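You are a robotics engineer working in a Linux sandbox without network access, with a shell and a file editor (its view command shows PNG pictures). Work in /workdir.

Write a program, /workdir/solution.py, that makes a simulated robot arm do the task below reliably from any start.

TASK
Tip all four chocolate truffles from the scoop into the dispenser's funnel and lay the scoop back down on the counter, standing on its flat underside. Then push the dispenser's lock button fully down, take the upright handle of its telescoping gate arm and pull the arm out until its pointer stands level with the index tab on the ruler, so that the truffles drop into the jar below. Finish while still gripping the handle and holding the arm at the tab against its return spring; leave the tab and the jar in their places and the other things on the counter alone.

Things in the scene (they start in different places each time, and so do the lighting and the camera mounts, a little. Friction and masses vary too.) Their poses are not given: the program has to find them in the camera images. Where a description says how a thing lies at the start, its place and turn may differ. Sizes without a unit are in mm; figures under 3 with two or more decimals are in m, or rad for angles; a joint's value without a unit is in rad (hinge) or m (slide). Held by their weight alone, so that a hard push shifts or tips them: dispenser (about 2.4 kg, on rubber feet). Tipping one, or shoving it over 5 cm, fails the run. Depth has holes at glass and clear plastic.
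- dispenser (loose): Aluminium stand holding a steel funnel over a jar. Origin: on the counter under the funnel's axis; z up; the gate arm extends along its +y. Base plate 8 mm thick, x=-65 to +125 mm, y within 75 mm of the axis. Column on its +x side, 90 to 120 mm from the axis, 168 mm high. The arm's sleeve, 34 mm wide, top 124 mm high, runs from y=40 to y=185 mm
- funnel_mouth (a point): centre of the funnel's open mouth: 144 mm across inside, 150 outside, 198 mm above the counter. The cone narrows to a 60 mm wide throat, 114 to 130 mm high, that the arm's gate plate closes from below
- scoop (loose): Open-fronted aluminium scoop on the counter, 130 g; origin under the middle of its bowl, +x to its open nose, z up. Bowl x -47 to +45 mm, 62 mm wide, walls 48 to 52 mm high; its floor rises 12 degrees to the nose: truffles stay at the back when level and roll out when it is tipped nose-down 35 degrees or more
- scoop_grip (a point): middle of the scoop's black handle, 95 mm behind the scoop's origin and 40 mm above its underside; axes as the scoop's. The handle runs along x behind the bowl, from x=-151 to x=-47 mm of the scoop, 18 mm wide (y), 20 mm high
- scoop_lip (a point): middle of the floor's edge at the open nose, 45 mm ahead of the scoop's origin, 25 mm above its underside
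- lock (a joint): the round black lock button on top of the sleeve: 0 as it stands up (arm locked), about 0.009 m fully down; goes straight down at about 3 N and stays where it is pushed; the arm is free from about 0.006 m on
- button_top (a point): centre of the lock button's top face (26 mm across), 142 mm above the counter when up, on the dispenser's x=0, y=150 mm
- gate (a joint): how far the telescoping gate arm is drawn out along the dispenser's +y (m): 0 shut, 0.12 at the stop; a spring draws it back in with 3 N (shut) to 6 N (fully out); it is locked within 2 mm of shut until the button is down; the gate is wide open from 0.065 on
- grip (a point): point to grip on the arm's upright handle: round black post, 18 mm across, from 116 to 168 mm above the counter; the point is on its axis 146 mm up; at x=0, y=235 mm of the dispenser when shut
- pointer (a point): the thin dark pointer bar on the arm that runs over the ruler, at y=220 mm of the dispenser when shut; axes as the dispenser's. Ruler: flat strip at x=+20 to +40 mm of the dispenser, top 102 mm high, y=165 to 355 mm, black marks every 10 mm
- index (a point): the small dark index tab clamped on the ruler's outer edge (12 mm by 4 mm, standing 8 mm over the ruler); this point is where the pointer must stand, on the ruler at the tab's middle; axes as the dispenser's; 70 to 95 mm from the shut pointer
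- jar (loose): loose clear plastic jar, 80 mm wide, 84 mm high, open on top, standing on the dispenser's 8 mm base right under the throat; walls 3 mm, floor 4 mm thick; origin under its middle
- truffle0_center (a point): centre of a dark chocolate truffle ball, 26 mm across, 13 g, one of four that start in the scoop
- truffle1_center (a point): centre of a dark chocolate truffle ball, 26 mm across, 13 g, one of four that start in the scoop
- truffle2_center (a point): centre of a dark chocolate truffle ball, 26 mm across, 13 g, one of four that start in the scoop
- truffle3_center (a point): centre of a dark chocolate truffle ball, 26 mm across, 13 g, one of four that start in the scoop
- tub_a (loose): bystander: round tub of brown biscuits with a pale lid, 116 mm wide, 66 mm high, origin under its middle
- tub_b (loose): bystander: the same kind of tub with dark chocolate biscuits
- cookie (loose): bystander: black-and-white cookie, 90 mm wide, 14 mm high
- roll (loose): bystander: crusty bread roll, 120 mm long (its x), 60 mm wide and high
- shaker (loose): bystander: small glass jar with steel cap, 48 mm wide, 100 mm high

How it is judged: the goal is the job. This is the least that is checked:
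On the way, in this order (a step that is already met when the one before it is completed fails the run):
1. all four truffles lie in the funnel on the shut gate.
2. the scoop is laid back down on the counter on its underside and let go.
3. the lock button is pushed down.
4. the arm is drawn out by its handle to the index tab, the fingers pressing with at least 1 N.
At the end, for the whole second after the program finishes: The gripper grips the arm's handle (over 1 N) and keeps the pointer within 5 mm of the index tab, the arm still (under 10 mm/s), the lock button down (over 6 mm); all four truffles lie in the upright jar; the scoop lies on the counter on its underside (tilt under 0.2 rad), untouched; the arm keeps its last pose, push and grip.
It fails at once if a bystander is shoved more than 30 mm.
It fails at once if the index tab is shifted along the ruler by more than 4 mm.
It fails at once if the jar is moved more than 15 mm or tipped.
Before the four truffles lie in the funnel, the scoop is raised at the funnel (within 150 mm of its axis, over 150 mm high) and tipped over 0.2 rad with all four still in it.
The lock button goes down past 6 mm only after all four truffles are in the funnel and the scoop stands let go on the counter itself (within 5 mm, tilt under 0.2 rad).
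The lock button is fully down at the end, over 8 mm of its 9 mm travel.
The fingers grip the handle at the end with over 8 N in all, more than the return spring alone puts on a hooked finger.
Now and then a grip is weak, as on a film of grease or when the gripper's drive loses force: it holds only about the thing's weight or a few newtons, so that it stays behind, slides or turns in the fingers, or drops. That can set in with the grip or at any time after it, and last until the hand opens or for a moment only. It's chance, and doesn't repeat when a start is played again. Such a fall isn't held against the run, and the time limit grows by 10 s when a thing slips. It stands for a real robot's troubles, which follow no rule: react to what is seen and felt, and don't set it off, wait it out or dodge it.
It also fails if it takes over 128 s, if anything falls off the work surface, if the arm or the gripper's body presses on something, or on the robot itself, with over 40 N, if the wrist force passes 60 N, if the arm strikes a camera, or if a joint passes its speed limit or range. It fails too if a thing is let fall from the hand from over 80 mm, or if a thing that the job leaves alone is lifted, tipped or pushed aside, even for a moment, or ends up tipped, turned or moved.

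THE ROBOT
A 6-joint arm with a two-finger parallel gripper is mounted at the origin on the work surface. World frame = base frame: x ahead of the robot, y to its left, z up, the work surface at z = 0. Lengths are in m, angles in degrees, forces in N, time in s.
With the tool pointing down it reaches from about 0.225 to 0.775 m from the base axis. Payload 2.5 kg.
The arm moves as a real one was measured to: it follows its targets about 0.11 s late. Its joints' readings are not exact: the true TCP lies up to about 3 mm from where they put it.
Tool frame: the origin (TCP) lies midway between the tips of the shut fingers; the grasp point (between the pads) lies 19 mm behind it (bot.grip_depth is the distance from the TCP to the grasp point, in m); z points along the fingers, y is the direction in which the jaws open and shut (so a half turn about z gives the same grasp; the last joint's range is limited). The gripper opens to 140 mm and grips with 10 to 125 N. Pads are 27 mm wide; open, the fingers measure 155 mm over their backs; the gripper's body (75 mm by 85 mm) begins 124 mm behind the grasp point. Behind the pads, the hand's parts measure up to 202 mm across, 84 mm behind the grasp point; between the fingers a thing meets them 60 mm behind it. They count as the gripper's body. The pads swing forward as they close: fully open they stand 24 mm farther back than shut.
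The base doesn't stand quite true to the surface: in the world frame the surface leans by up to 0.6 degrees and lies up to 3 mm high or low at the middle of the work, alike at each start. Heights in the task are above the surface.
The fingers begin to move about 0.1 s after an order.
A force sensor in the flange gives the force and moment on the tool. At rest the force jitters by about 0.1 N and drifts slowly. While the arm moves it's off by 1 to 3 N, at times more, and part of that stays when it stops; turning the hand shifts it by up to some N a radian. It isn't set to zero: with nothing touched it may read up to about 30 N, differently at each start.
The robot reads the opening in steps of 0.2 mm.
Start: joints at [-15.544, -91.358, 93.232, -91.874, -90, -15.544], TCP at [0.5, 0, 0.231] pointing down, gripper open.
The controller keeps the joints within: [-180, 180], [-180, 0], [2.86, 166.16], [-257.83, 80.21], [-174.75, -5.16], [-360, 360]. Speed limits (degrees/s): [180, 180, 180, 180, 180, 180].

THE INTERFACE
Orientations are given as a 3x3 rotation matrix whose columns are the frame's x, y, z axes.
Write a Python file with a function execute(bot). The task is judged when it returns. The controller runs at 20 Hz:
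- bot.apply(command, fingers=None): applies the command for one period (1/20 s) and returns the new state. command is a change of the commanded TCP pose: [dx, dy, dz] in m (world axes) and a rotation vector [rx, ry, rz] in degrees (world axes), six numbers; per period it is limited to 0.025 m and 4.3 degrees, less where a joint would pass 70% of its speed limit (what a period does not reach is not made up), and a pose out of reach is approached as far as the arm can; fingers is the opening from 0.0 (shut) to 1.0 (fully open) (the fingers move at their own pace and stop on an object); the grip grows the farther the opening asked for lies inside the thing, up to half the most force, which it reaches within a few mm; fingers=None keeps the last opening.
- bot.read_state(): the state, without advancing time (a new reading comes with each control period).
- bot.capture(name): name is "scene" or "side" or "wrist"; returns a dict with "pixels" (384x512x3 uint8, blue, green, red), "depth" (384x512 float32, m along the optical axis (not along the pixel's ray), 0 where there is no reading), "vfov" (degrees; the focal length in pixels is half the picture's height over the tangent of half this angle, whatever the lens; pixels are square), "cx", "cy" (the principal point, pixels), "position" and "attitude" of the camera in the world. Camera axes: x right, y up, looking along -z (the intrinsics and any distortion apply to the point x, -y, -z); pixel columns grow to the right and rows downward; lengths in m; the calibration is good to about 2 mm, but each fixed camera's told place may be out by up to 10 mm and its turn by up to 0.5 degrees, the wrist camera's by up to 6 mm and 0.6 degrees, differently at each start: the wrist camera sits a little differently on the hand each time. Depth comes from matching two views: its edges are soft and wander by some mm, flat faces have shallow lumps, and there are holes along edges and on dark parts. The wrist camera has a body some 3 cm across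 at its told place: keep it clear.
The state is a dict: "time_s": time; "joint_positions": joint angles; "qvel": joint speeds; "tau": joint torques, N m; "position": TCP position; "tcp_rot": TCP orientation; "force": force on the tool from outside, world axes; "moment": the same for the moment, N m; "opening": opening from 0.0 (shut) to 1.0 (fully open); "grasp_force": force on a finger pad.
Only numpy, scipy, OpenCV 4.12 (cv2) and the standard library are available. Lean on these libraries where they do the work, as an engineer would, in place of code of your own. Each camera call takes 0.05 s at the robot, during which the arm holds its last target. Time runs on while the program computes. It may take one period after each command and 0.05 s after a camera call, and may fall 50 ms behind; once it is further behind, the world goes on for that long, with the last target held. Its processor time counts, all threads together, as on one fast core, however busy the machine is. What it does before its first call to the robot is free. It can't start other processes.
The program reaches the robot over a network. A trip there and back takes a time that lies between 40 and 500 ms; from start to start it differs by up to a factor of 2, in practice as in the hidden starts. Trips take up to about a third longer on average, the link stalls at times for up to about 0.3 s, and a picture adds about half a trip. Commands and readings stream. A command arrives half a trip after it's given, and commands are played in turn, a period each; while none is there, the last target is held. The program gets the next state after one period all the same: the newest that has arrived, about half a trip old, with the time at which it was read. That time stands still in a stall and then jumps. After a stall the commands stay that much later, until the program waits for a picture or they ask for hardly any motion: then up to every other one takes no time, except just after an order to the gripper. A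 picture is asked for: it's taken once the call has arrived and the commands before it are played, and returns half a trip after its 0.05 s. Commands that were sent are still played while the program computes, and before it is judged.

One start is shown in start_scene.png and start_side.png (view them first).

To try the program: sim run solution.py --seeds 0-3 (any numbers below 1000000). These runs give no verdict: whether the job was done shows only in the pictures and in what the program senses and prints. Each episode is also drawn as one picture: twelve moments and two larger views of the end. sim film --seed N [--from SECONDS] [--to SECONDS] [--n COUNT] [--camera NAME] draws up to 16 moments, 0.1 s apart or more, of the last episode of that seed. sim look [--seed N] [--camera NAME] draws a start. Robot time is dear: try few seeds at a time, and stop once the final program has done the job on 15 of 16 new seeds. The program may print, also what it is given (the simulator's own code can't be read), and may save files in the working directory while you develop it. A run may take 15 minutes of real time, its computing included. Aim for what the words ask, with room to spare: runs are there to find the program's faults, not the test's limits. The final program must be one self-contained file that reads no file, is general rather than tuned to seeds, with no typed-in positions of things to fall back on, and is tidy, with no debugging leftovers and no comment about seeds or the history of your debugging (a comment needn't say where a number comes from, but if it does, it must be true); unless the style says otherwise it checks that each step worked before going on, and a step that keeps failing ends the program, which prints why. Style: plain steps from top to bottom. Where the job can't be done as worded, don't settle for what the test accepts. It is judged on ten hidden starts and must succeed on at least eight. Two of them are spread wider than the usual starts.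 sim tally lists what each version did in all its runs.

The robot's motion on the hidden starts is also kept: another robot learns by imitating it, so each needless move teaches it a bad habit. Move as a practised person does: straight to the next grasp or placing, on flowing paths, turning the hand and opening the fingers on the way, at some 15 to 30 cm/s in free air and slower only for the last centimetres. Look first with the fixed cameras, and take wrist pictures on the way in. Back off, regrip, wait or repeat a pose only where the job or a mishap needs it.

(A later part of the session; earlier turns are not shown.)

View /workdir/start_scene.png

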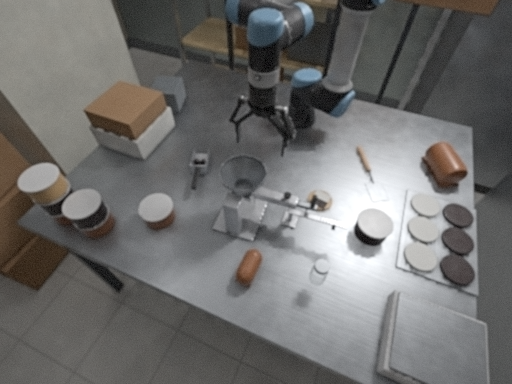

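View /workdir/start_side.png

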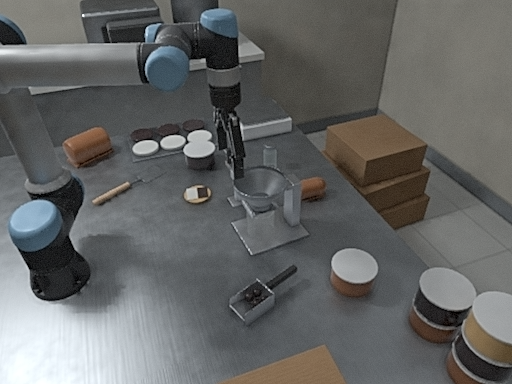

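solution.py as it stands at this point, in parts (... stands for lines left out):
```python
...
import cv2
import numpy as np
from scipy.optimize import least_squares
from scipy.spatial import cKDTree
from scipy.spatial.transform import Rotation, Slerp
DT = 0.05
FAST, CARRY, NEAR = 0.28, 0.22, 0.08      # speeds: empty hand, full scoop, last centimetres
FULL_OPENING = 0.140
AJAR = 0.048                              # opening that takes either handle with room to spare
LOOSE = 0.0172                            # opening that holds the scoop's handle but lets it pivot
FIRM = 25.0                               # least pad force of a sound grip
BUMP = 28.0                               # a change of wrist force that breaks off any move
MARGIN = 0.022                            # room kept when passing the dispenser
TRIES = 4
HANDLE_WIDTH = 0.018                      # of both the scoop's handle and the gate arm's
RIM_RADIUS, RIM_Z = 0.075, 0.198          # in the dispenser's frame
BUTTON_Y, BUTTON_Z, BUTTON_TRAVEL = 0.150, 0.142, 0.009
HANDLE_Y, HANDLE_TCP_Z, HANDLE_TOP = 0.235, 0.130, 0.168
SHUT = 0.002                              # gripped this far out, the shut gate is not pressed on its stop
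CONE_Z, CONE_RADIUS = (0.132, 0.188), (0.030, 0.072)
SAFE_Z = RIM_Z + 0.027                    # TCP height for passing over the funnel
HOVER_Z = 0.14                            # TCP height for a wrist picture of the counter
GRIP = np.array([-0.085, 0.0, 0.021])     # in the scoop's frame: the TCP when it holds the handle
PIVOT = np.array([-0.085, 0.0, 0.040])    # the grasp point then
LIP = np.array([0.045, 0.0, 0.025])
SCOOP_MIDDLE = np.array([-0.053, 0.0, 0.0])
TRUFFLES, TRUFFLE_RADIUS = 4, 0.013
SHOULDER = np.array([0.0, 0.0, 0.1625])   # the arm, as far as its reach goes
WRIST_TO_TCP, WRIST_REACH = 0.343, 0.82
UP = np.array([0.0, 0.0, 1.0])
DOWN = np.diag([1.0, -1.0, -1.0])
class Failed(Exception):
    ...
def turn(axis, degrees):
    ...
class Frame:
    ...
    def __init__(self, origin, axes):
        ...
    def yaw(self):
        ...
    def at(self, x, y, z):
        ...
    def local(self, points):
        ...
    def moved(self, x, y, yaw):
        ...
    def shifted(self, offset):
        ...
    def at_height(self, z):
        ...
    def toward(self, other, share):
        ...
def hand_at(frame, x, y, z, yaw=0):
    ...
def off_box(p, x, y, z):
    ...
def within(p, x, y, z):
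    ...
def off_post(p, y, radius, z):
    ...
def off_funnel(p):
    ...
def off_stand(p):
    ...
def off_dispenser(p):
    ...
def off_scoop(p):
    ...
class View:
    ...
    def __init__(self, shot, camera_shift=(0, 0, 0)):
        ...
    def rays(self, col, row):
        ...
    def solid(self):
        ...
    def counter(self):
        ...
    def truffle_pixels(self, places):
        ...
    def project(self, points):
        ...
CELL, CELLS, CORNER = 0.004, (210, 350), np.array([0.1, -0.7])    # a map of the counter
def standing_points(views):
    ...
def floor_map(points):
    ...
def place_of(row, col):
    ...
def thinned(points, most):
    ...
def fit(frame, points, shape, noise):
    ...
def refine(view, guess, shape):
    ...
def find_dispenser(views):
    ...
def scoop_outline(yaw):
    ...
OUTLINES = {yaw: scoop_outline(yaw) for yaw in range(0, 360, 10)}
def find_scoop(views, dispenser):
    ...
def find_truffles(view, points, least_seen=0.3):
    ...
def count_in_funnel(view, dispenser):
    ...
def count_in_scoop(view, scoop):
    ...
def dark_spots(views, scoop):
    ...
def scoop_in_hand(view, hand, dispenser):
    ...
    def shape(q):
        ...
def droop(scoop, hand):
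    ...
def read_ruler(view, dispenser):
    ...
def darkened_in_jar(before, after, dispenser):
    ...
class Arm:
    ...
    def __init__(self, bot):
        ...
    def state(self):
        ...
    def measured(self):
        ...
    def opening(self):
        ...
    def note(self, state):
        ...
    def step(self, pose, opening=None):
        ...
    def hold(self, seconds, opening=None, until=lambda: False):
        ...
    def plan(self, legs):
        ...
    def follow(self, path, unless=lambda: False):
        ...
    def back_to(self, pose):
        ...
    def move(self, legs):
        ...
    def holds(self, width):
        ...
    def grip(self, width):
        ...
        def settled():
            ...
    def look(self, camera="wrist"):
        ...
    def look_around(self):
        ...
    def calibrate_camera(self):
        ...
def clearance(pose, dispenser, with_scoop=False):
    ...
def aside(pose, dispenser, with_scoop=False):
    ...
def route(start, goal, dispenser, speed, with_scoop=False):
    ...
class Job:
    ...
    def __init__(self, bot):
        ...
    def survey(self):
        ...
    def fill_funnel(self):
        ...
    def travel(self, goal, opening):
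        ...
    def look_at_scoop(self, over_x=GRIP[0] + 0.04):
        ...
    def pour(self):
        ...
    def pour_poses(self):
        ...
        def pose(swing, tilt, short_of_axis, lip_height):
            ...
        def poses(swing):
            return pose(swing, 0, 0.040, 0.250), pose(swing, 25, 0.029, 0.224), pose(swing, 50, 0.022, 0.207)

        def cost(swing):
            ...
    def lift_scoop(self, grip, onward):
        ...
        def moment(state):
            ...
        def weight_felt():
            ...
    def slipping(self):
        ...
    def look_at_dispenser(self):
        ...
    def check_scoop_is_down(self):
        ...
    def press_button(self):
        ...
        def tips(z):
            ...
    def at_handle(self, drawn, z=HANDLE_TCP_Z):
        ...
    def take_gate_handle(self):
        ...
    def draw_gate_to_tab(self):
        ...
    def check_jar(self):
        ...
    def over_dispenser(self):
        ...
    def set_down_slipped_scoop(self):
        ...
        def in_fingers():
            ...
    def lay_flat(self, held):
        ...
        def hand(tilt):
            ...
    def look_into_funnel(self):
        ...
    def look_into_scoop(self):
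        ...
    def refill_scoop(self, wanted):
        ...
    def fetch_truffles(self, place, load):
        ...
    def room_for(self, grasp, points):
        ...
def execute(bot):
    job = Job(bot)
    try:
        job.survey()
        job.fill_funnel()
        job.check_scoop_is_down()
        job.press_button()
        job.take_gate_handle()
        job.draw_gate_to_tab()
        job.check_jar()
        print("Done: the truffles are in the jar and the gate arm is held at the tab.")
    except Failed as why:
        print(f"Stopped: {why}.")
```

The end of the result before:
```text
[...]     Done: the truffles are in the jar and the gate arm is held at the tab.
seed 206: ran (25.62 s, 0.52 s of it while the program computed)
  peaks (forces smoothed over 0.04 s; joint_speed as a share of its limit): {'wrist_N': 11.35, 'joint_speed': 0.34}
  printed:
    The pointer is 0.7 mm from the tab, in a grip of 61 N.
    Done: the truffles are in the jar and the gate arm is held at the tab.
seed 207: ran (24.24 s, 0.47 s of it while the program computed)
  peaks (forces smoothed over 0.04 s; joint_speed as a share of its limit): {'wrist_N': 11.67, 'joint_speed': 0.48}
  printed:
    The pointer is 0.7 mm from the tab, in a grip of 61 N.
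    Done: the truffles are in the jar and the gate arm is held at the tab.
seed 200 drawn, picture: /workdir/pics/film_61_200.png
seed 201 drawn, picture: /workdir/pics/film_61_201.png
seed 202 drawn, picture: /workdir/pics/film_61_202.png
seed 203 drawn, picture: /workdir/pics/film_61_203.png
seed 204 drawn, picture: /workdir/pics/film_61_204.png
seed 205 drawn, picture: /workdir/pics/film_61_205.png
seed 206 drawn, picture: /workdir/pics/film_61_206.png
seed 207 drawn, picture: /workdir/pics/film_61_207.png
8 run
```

```bash
cd /workdir; sim run solution.py --seeds 208-215 | tee out.txt; python3 - <<'E'
import cv2,glob,numpy as np
for k,rng in enumerate((range(200,208),range(208,216))):
    T=[]
    for s in rng:
        im=cv2.imread(sorted(glob.glob(f'pics/film_*_{s}.png'))[-1])[675:]
        t=np.hstack([im[90:400,230:450],cv2.resize(im[150:410,770:1060],(346,310))]);t=cv2.resize(t,None,fx=1.5,fy=1.5);cv2.putText(t,str(s),(5,22),0,0.8,(0,255,255),2);T.append(t)
    cv2.imwrite(f'end{k}.png',np.vstack([np.hstack(T[i:i+2]) for i in range(0,8,2)]))
E
```

View /workdir/end0.png

View /workdir/end1.png

```text
seed 208: ran (27.16 s, 0.5 s of it while the program computed)
  peaks (forces smoothed over 0.04 s; joint_speed as a share of its limit): {'wrist_N': 11.87, 'joint_speed': 0.33}
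  printed:
    The pointer is 0.5 mm from the tab, in a grip of 61 N.
    Done: the truffles are in the jar and the gate arm is held at the tab.
seed 209: ran (22.96 s, 0.43 s of it while the program computed)
  peaks (forces smoothed over 0.04 s; joint_speed as a share of its limit): {'wrist_N': 10.85, 'joint_speed': 0.48}
  printed:
    The pointer is 0.6 mm from the tab, in a grip of 61 N.
    Done: the truffles are in the jar and the gate arm is held at the tab.
seed 210: ran (26.14 s, 0.53 s of it while the program computed)
  peaks (forces smoothed over 0.04 s; joint_speed as a share of its limit): {'wrist_N': 11.19, 'joint_speed': 0.32}
  printed:
    The pointer is 0.4 mm from the tab, in a grip of 61 N.
    Done: the truffles are in the jar and the gate arm is held at the tab.
seed 211: ran (24.13 s, 0.51 s of it while the program computed)
  peaks (forces smoothed over 0.04 s; joint_speed as a share of its limit): {'wrist_N': 10.97, 'joint_speed': 0.49}
  printed:
    The scoop did not come along with the hand; gripping it again.
    The pointer is 0.4 mm from the tab, in a grip of 61 N.
    Done: the truffles are in the jar and the gate arm is held at the tab.
seed 212: ran (23.07 s, 0.82 s of it while the program computed)
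  peaks (forces smoothed over 0.04 s; joint_speed as a share of its limit): {'wrist_N': 10.65, 'joint_speed': 0.49}
  printed:
    The pointer is 0.7 mm from the tab, in a grip of 61 N.
    Done: the truffles are in the jar and the gate arm is held at the tab.
seed 213: ran (24.1 s, 0.53 s of it while the program computed)
  peaks (forces smoothed over 0.04 s; joint_speed as a share of its limit): {'wrist_N': 11.55, 'joint_speed': 0.42}
  printed:
    The pointer is 0.0 mm from the tab, in a grip of 61 N.
    Done: the truffles are in the jar and the gate arm is held at the tab.
seed 214: ran (26.93 s, 0.56 s of it while the program computed)
  peaks (forces smoothed over 0.04 s; joint_speed as a share of its limit): {'wrist_N': 12.88, 'joint_speed': 0.39}
  printed:
    The pointer is 0.2 mm from the tab, in a grip of 62 N.
    Done: the truffles are in the jar and the gate arm is held at the tab.
seed 215: ran (25.43 s, 0.45 s of it while the program computed)
  peaks (forces smoothed over 0.04 s; joint_speed as a share of its limit): {'wrist_N': 13.33, 'joint_speed': 0.43}
  printed:
    The pointer is 0.2 mm from the tab, in a grip of 61 N.
    Done: the truffles are in the jar and the gate arm is held at the tab.
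seed 208 drawn, picture: /workdir/pics/film_69_208.png
seed 209 drawn, picture: /workdir/pics/film_69_209.png
seed 210 drawn, picture: /workdir/pics/film_69_210.png
seed 211 drawn, picture: /workdir/pics/film_69_211.png
seed 212 drawn, picture: /workdir/pics/film_69_212.png
seed 213 drawn, picture: /workdir/pics/film_69_213.png
seed 214 drawn, picture: /workdir/pics/film_69_214.png
seed 215 drawn, picture: /workdir/pics/film_69_215.png
8 run
```

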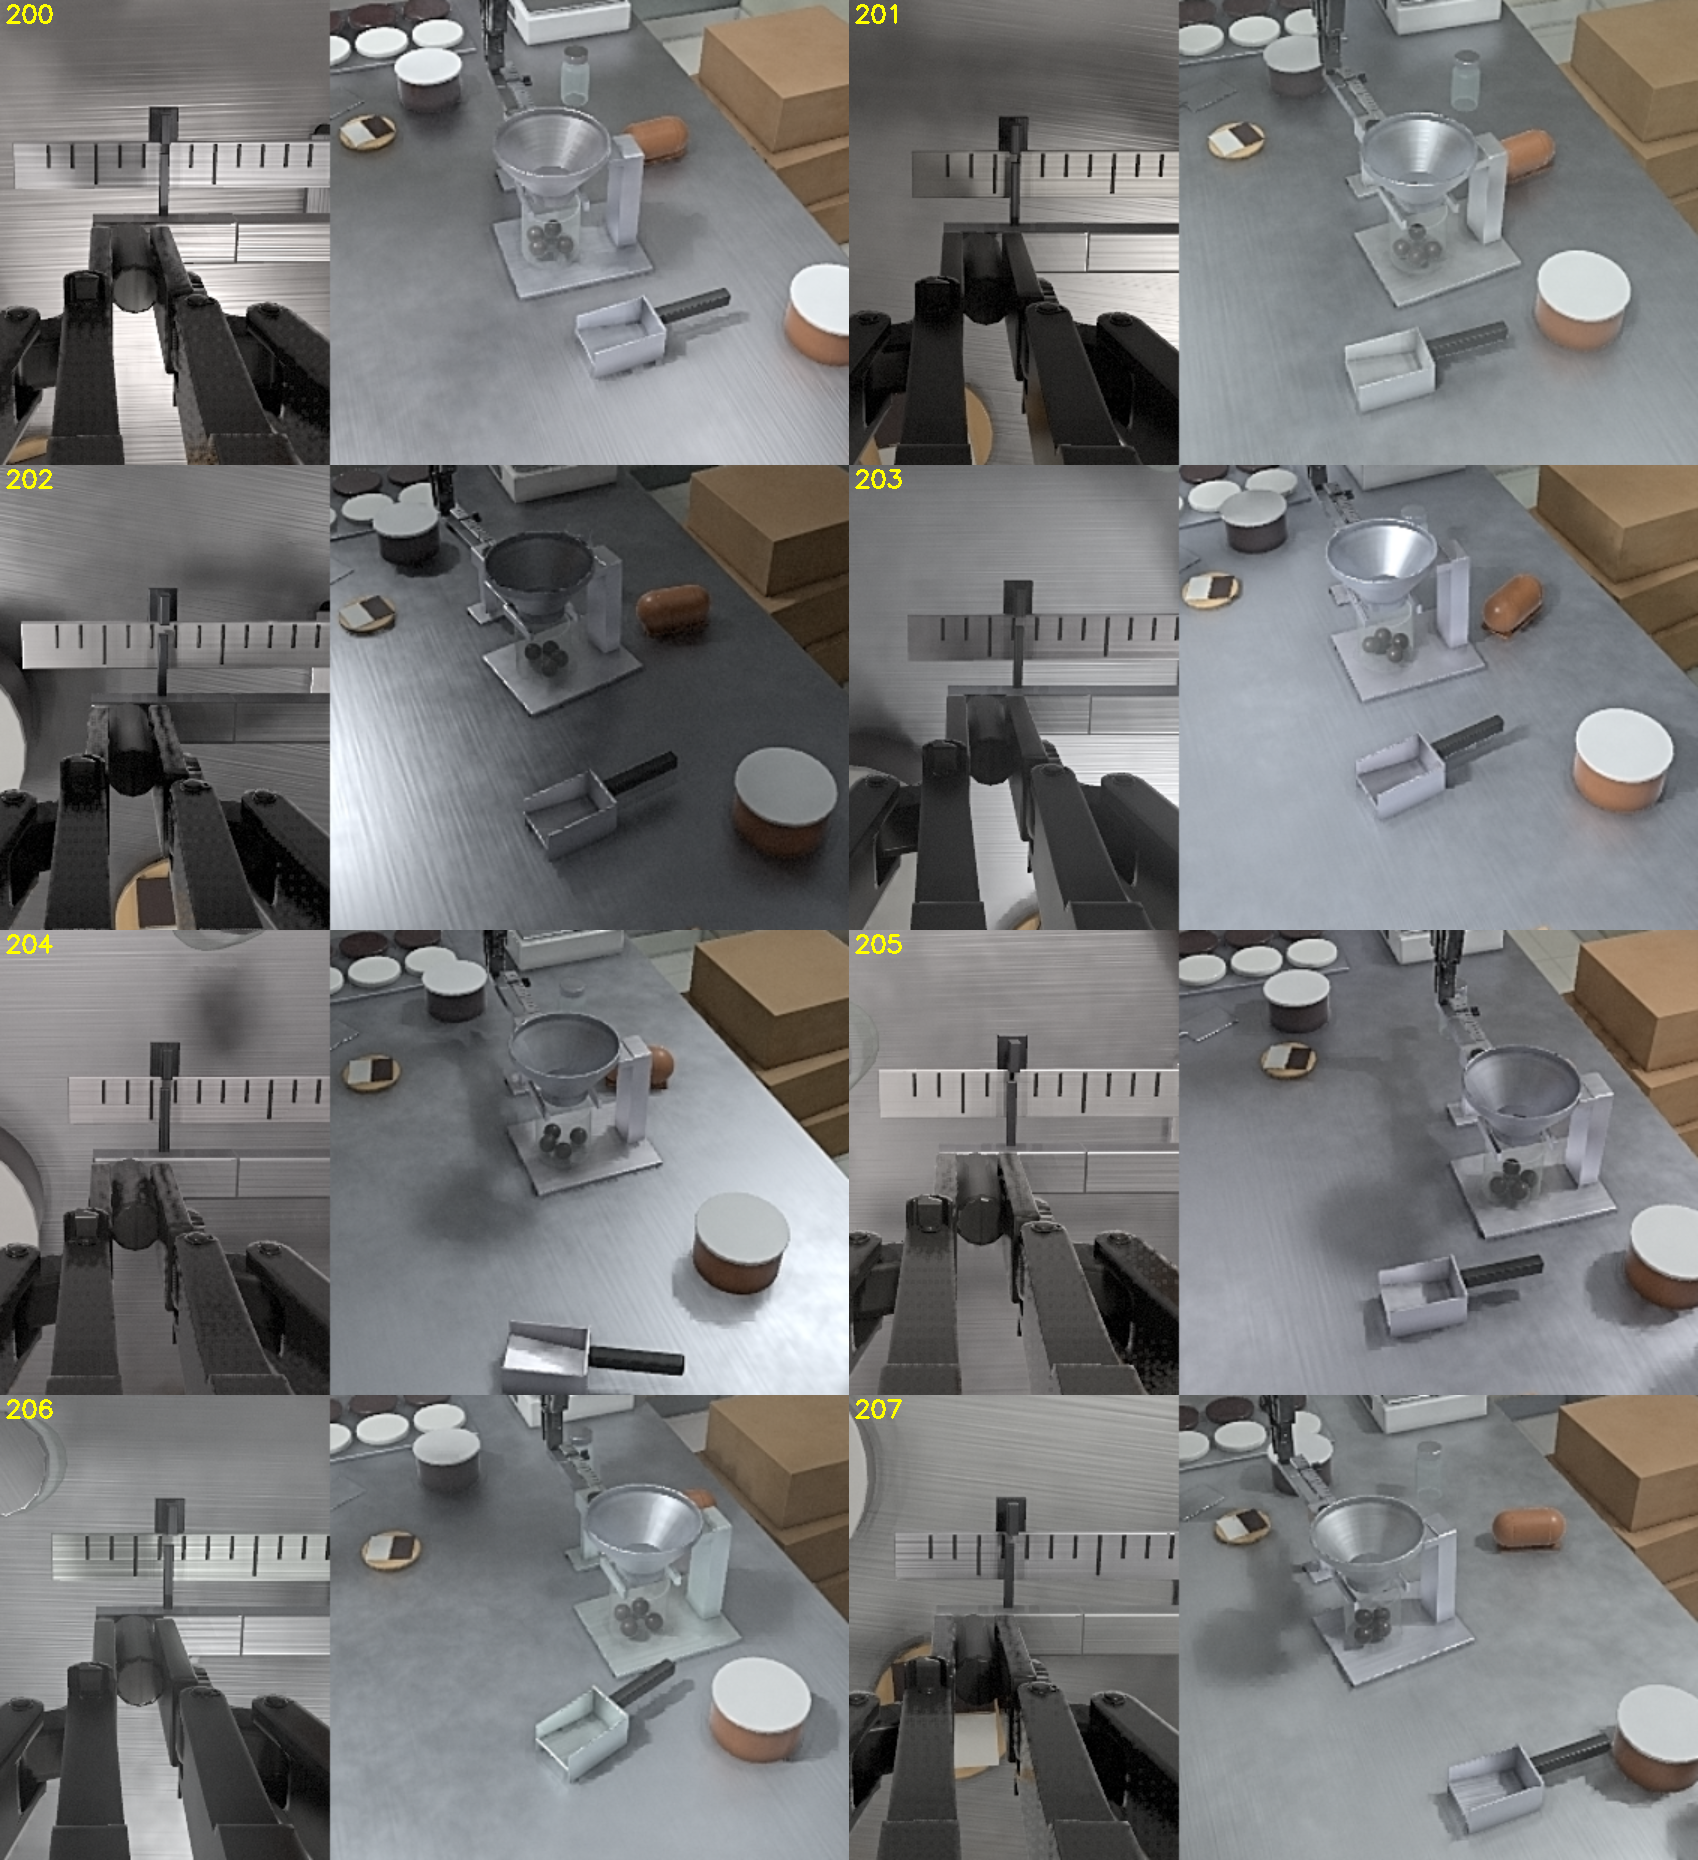

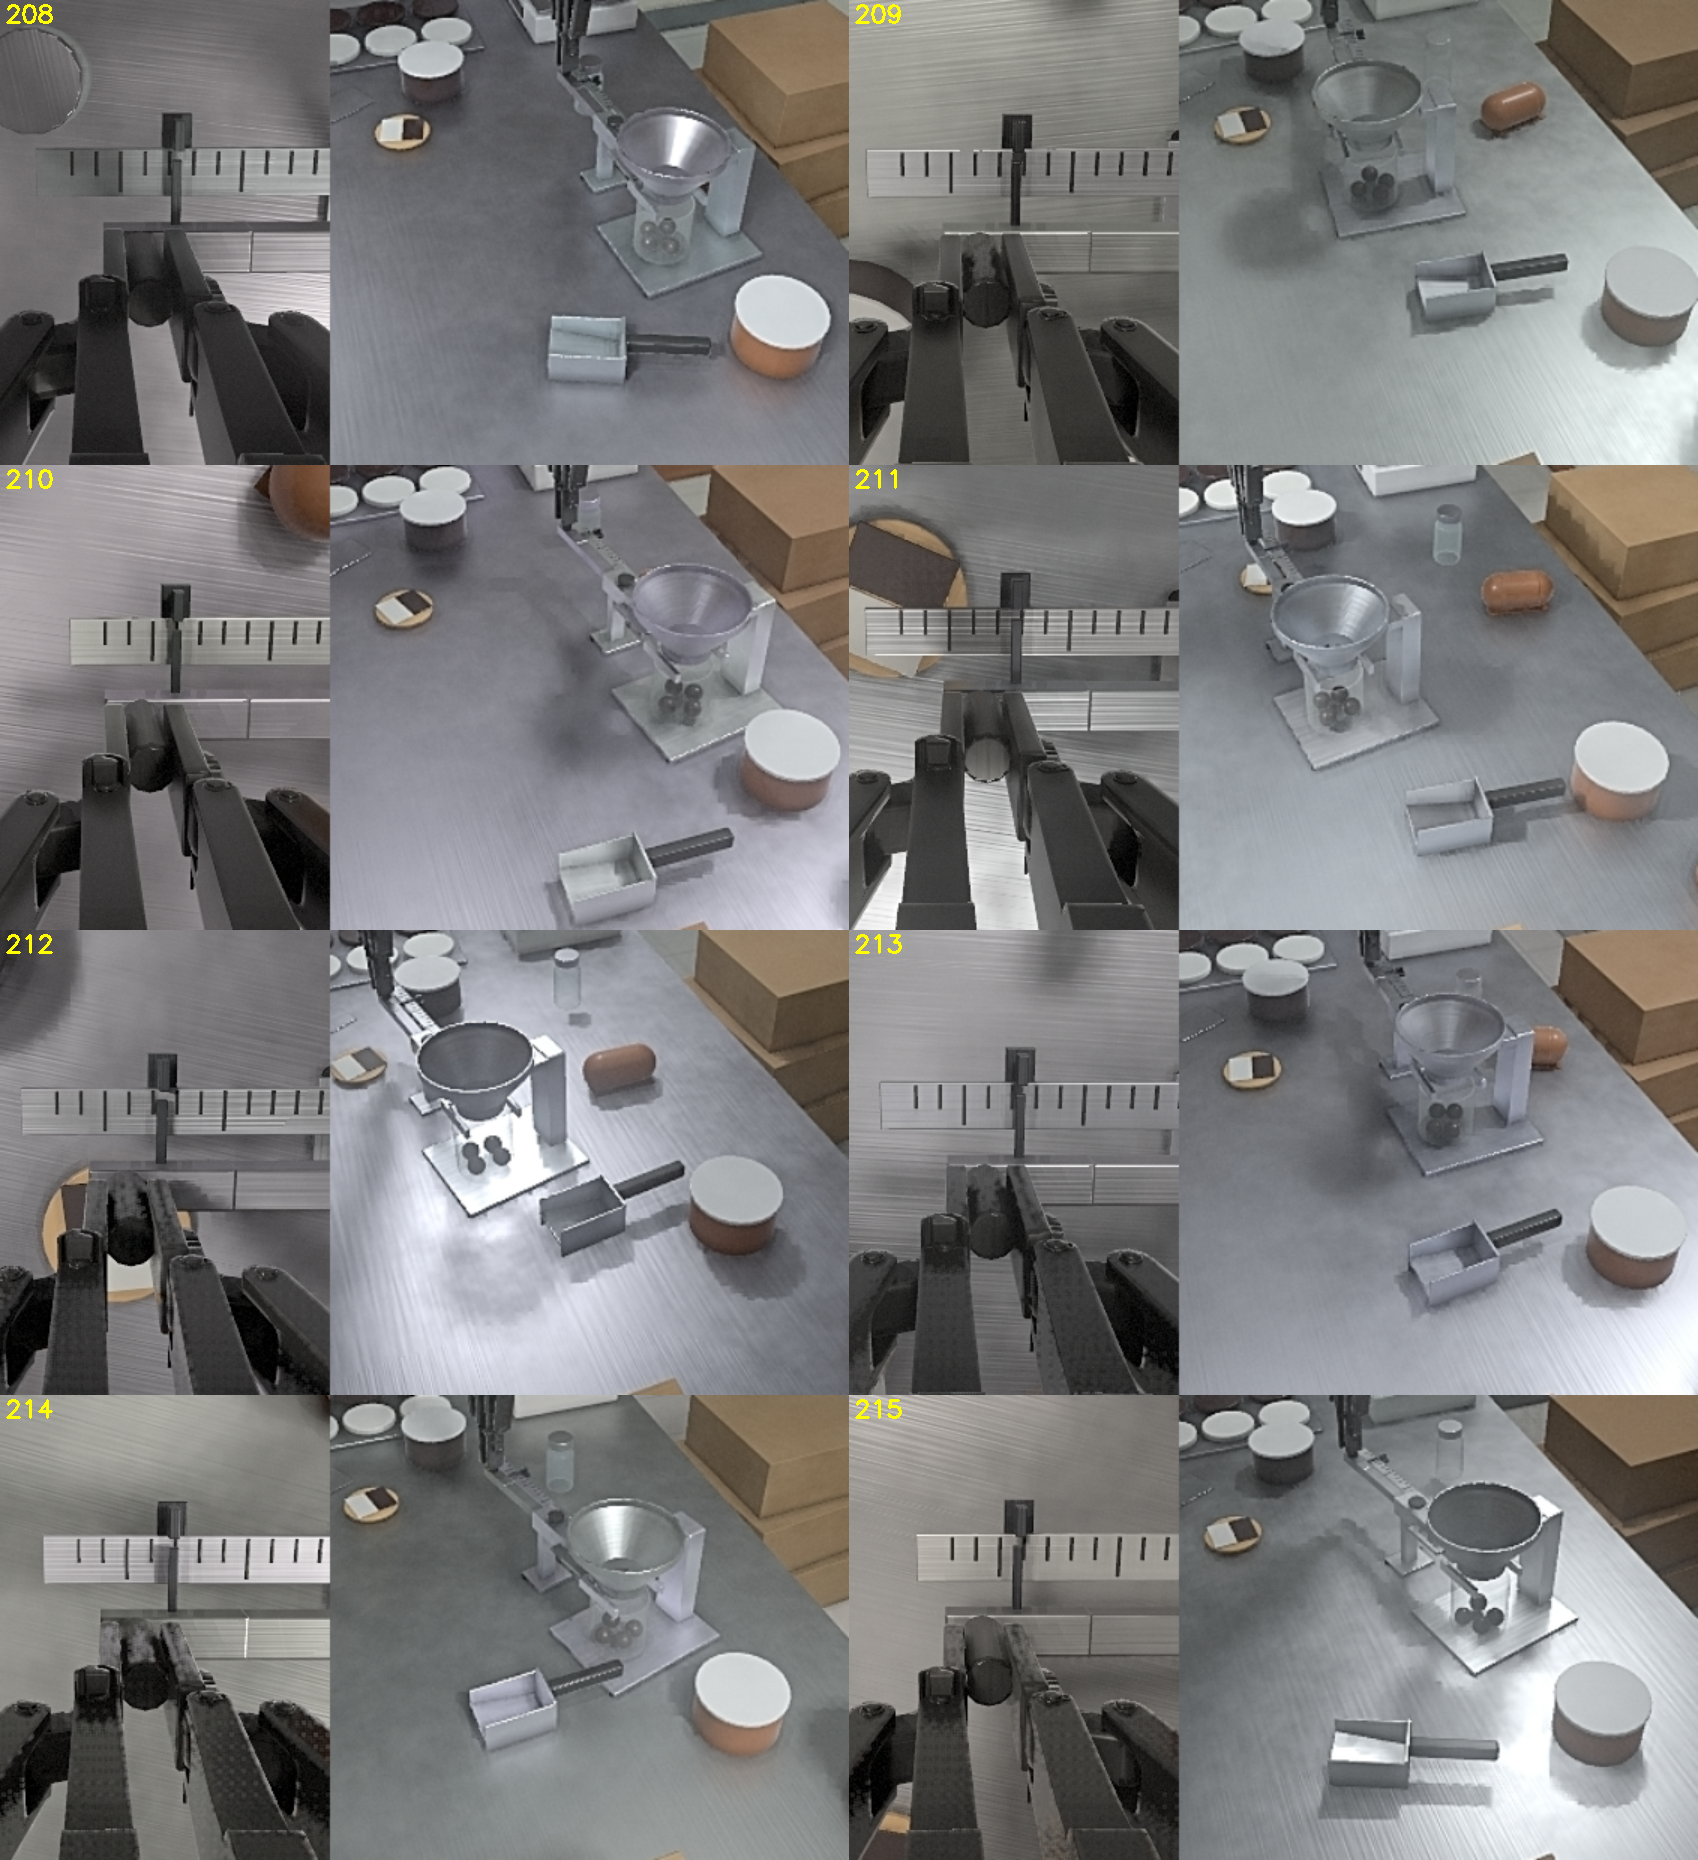

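```bash
cd /workdir; a=$(sim film --seed 211 --from 4 --to 7 --n 16 --camera wrist | sed 's/picture: //'); cp $a m.png; b=$(sim film --seed 214 --from 6.5 --to 14 --n 16 --camera side | sed 's/picture: //'); cp $b p.png; sim tally; grep -n -i "DEV\b\|seed\|open(\|pickle" solution.py; wc -l solution.py
```

View /workdir/m.png

View /workdir/p.png

```text
version 1, grab.py: 8 runs, on seeds 0-7; peak wrist force 0 N, highest fall 0 mm, largest shift of a thing to be left alone 0 mm
version 2, dev.py: 2 runs, on seeds 0-1; peak wrist force 17 N, highest fall 85 mm, largest shift of a thing to be left alone 0 mm
version 3, dev.py: 8 runs, on seeds 2-9; peak wrist force 13 N, highest fall 88 mm, largest shift of a thing to be left alone 1 mm
version 4, dev.py: 4 runs, on seeds 2-5; peak wrist force 15 N, highest fall 161 mm, largest shift of a thing to be left alone 1 mm
version 5, dev.py: 4 runs, on seeds 2-5; peak wrist force 62 N, highest fall 150 mm, largest shift of a thing to be left alone 0 mm
version 6, dev.py: 4 runs, on seeds 2-5; peak wrist force 11 N, highest fall 131 mm, largest shift of a thing to be left alone 0 mm
version 7, dev.py: 4 runs, on seeds 2-5; peak wrist force 12 N, highest fall 92 mm, largest shift of a thing to be left alone 0 mm
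version 8, dev.py: 12 runs, on seeds 100-111; peak wrist force 13 N, highest fall 87 mm, largest shift of a thing to be left alone 0 mm
version 9, dev.py: 5 runs, on seeds 2-5,103; peak wrist force 15 N, highest fall 93 mm, largest shift of a thing to be left alone 1 mm
version 10, dev.py: 2 runs, on seeds 4-5; peak wrist force 11 N, highest fall 100 mm, largest shift of a thing to be left alone 1 mm
version 11, solution.py as it stands: 16 runs, on seeds 200-215; peak wrist force 13 N, highest fall 88 mm, largest shift of a thing to be left alone 1 mm
890 solution.py
```

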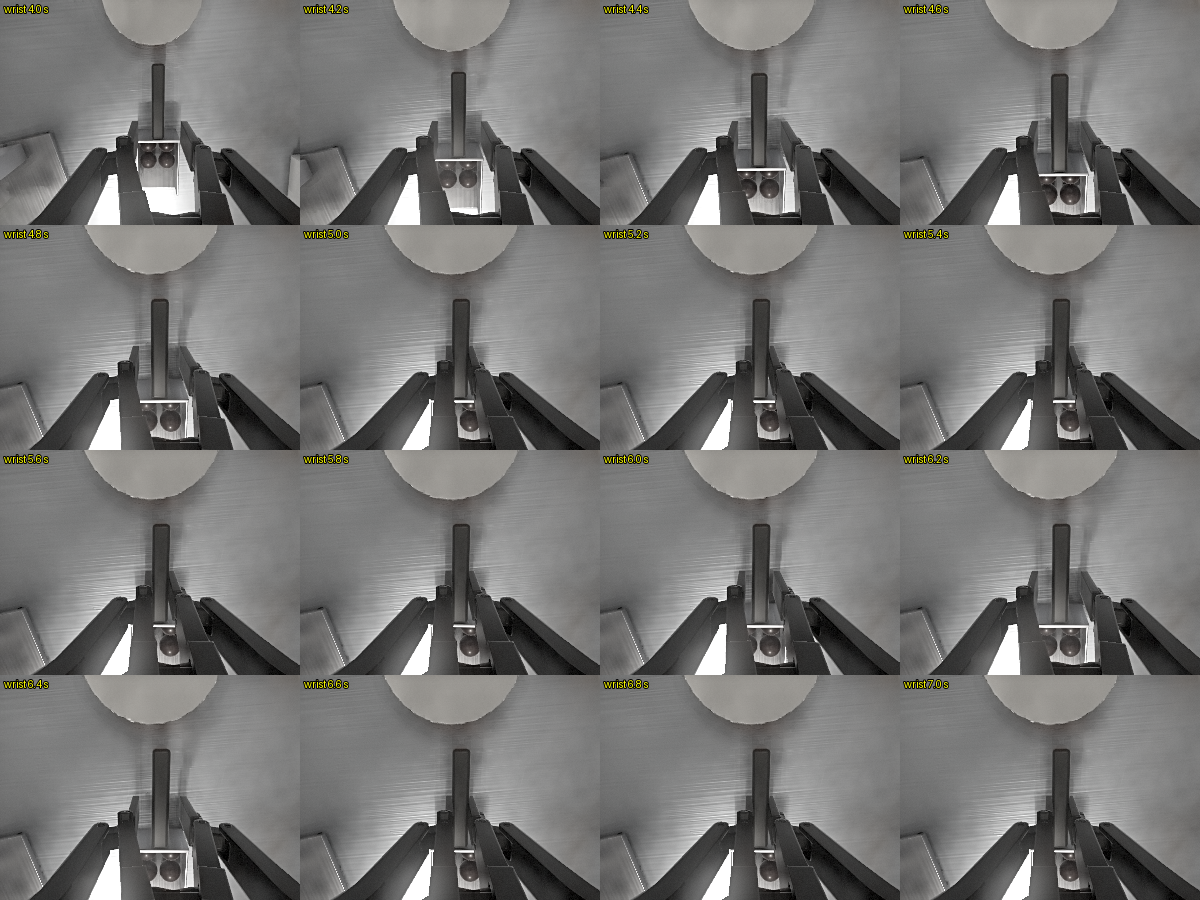

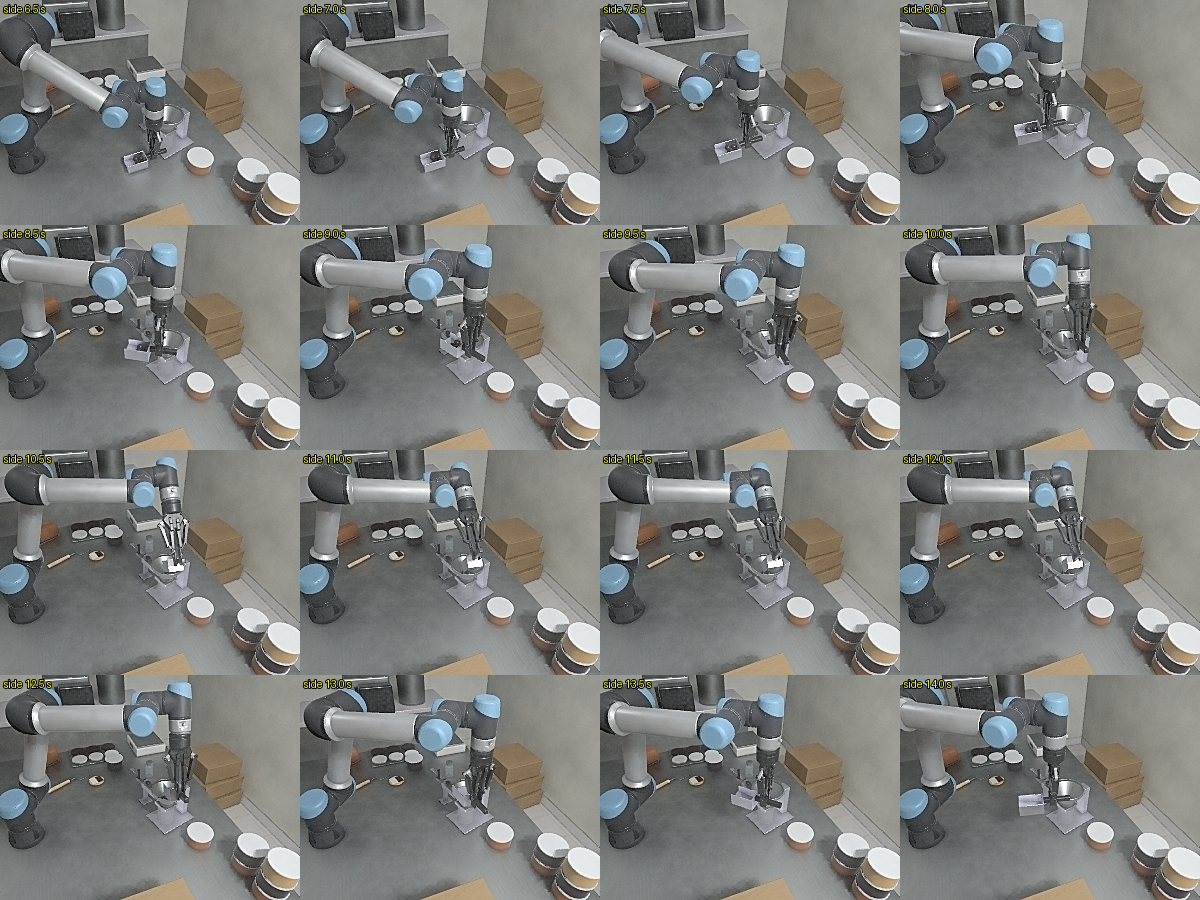

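```bash
cd /workdir; python3 - <<'E'
s=open('solution.py').read()
a=s.index('        job.check_scoop_is_down()');b=s.index('    except Failed as why')
open('pour_only.py','w').write(s[:a]+'        print("poured")\n'+s[b:])
E
sim run pour_only.py --seeds 200-202 | grep -v drawn; sim tally | tail -2
```

```text
seed 200: ran (18.0 s, 0.62 s of it while the program computed)
  peaks (forces smoothed over 0.04 s; joint_speed as a share of its limit): {'wrist_N': 3.83, 'joint_speed': 0.49}
  printed:
    poured
seed 201: ran (18.16 s, 0.5 s of it while the program computed)
  peaks (forces smoothed over 0.04 s; joint_speed as a share of its limit): {'wrist_N': 3.8, 'joint_speed': 0.5}
  printed:
    poured
seed 202: ran (17.67 s, 0.57 s of it while the program computed)
  peaks (forces smoothed over 0.04 s; joint_speed as a share of its limit): {'wrist_N': 3.15, 'joint_speed': 0.44}
  printed:
    poured
3 run
version 11, solution.py as it stands: 16 runs, on seeds 200-215; peak wrist force 13 N, highest fall 88 mm, largest shift of a thing to be left alone 1 mm
version 12, pour_only.py: 3 runs, on seeds 200-202; peak wrist force 4 N, highest fall 75 mm, largest shift of a thing to be left alone 0 mm
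```

```bash
cd /workdir; python3 - <<'E'
s=open('solution.py').read()
a="pose(swing, 0, 0.040, 0.250), pose(swing, 25, 0.029, 0.224), pose(swing, 50, 0.022, 0.207)"
assert a in s
s=s.replace(a,"pose(swing, 0, 0.032, 0.248), pose(swing, 25, 0.011, 0.215), pose(swing, 50, 0.011, 0.200)")
open('solution.py','w').write(s)
a=s.index('        job.check_scoop_is_down()');b=s.index('    except Failed as why')
open('pour_only.py','w').write(s[:a]+'        print("poured")\n'+s[b:])
E
sed -i 's/while n<300/while n<100/;s/or n<8/or n<4/' sweep.py; python3 sweep.py; sim run pour_only.py --seeds 200-202 | grep -v drawn; sim tally | tail -1
```

```text
ok [ 0.59 -0.12] -26 [ 0.36 -0.16] -130 err 0.0 v 98 lim 38 hand 0.027 scoop 0.014 head 280
ok [0.58 0.  ] 2 [ 0.64 -0.16] 120 err 0.0 v 66 lim 43 hand 0.027 scoop 0.014 head 120
ok [ 0.61 -0.09] -20 [ 0.57 -0.25] 157 err 0.0 v 70 lim 37 hand 0.027 scoop 0.014 head 97
BAD [ 0.66 -0.08] 27 [ 0.65 -0.26] -150 err 0.0 v 62 lim 32 hand 0.007 scoop 0.014 head 260
BAD [0.66 0.05] -24 [ 0.35 -0.33] 168 err 0.0079 v 344 lim -10 hand 0.027 scoop 0.014 head 98
seed 200: ran (17.82 s, 0.43 s of it while the program computed)
  peaks (forces smoothed over 0.04 s; joint_speed as a share of its limit): {'wrist_N': 3.77, 'joint_speed': 0.48}
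  printed:
    poured
seed 201: ran (18.06 s, 0.49 s of it while the program computed)
  peaks (forces smoothed over 0.04 s; joint_speed as a share of its limit): {'wrist_N': 4.19, 'joint_speed': 0.52}
  printed:
    poured
seed 202: ran (17.62 s, 0.53 s of it while the program computed)
  peaks (forces smoothed over 0.04 s; joint_speed as a share of its limit): {'wrist_N': 3.15, 'joint_speed': 0.46}
  printed:
    poured
3 run
The program as it stands hasn't run.
```

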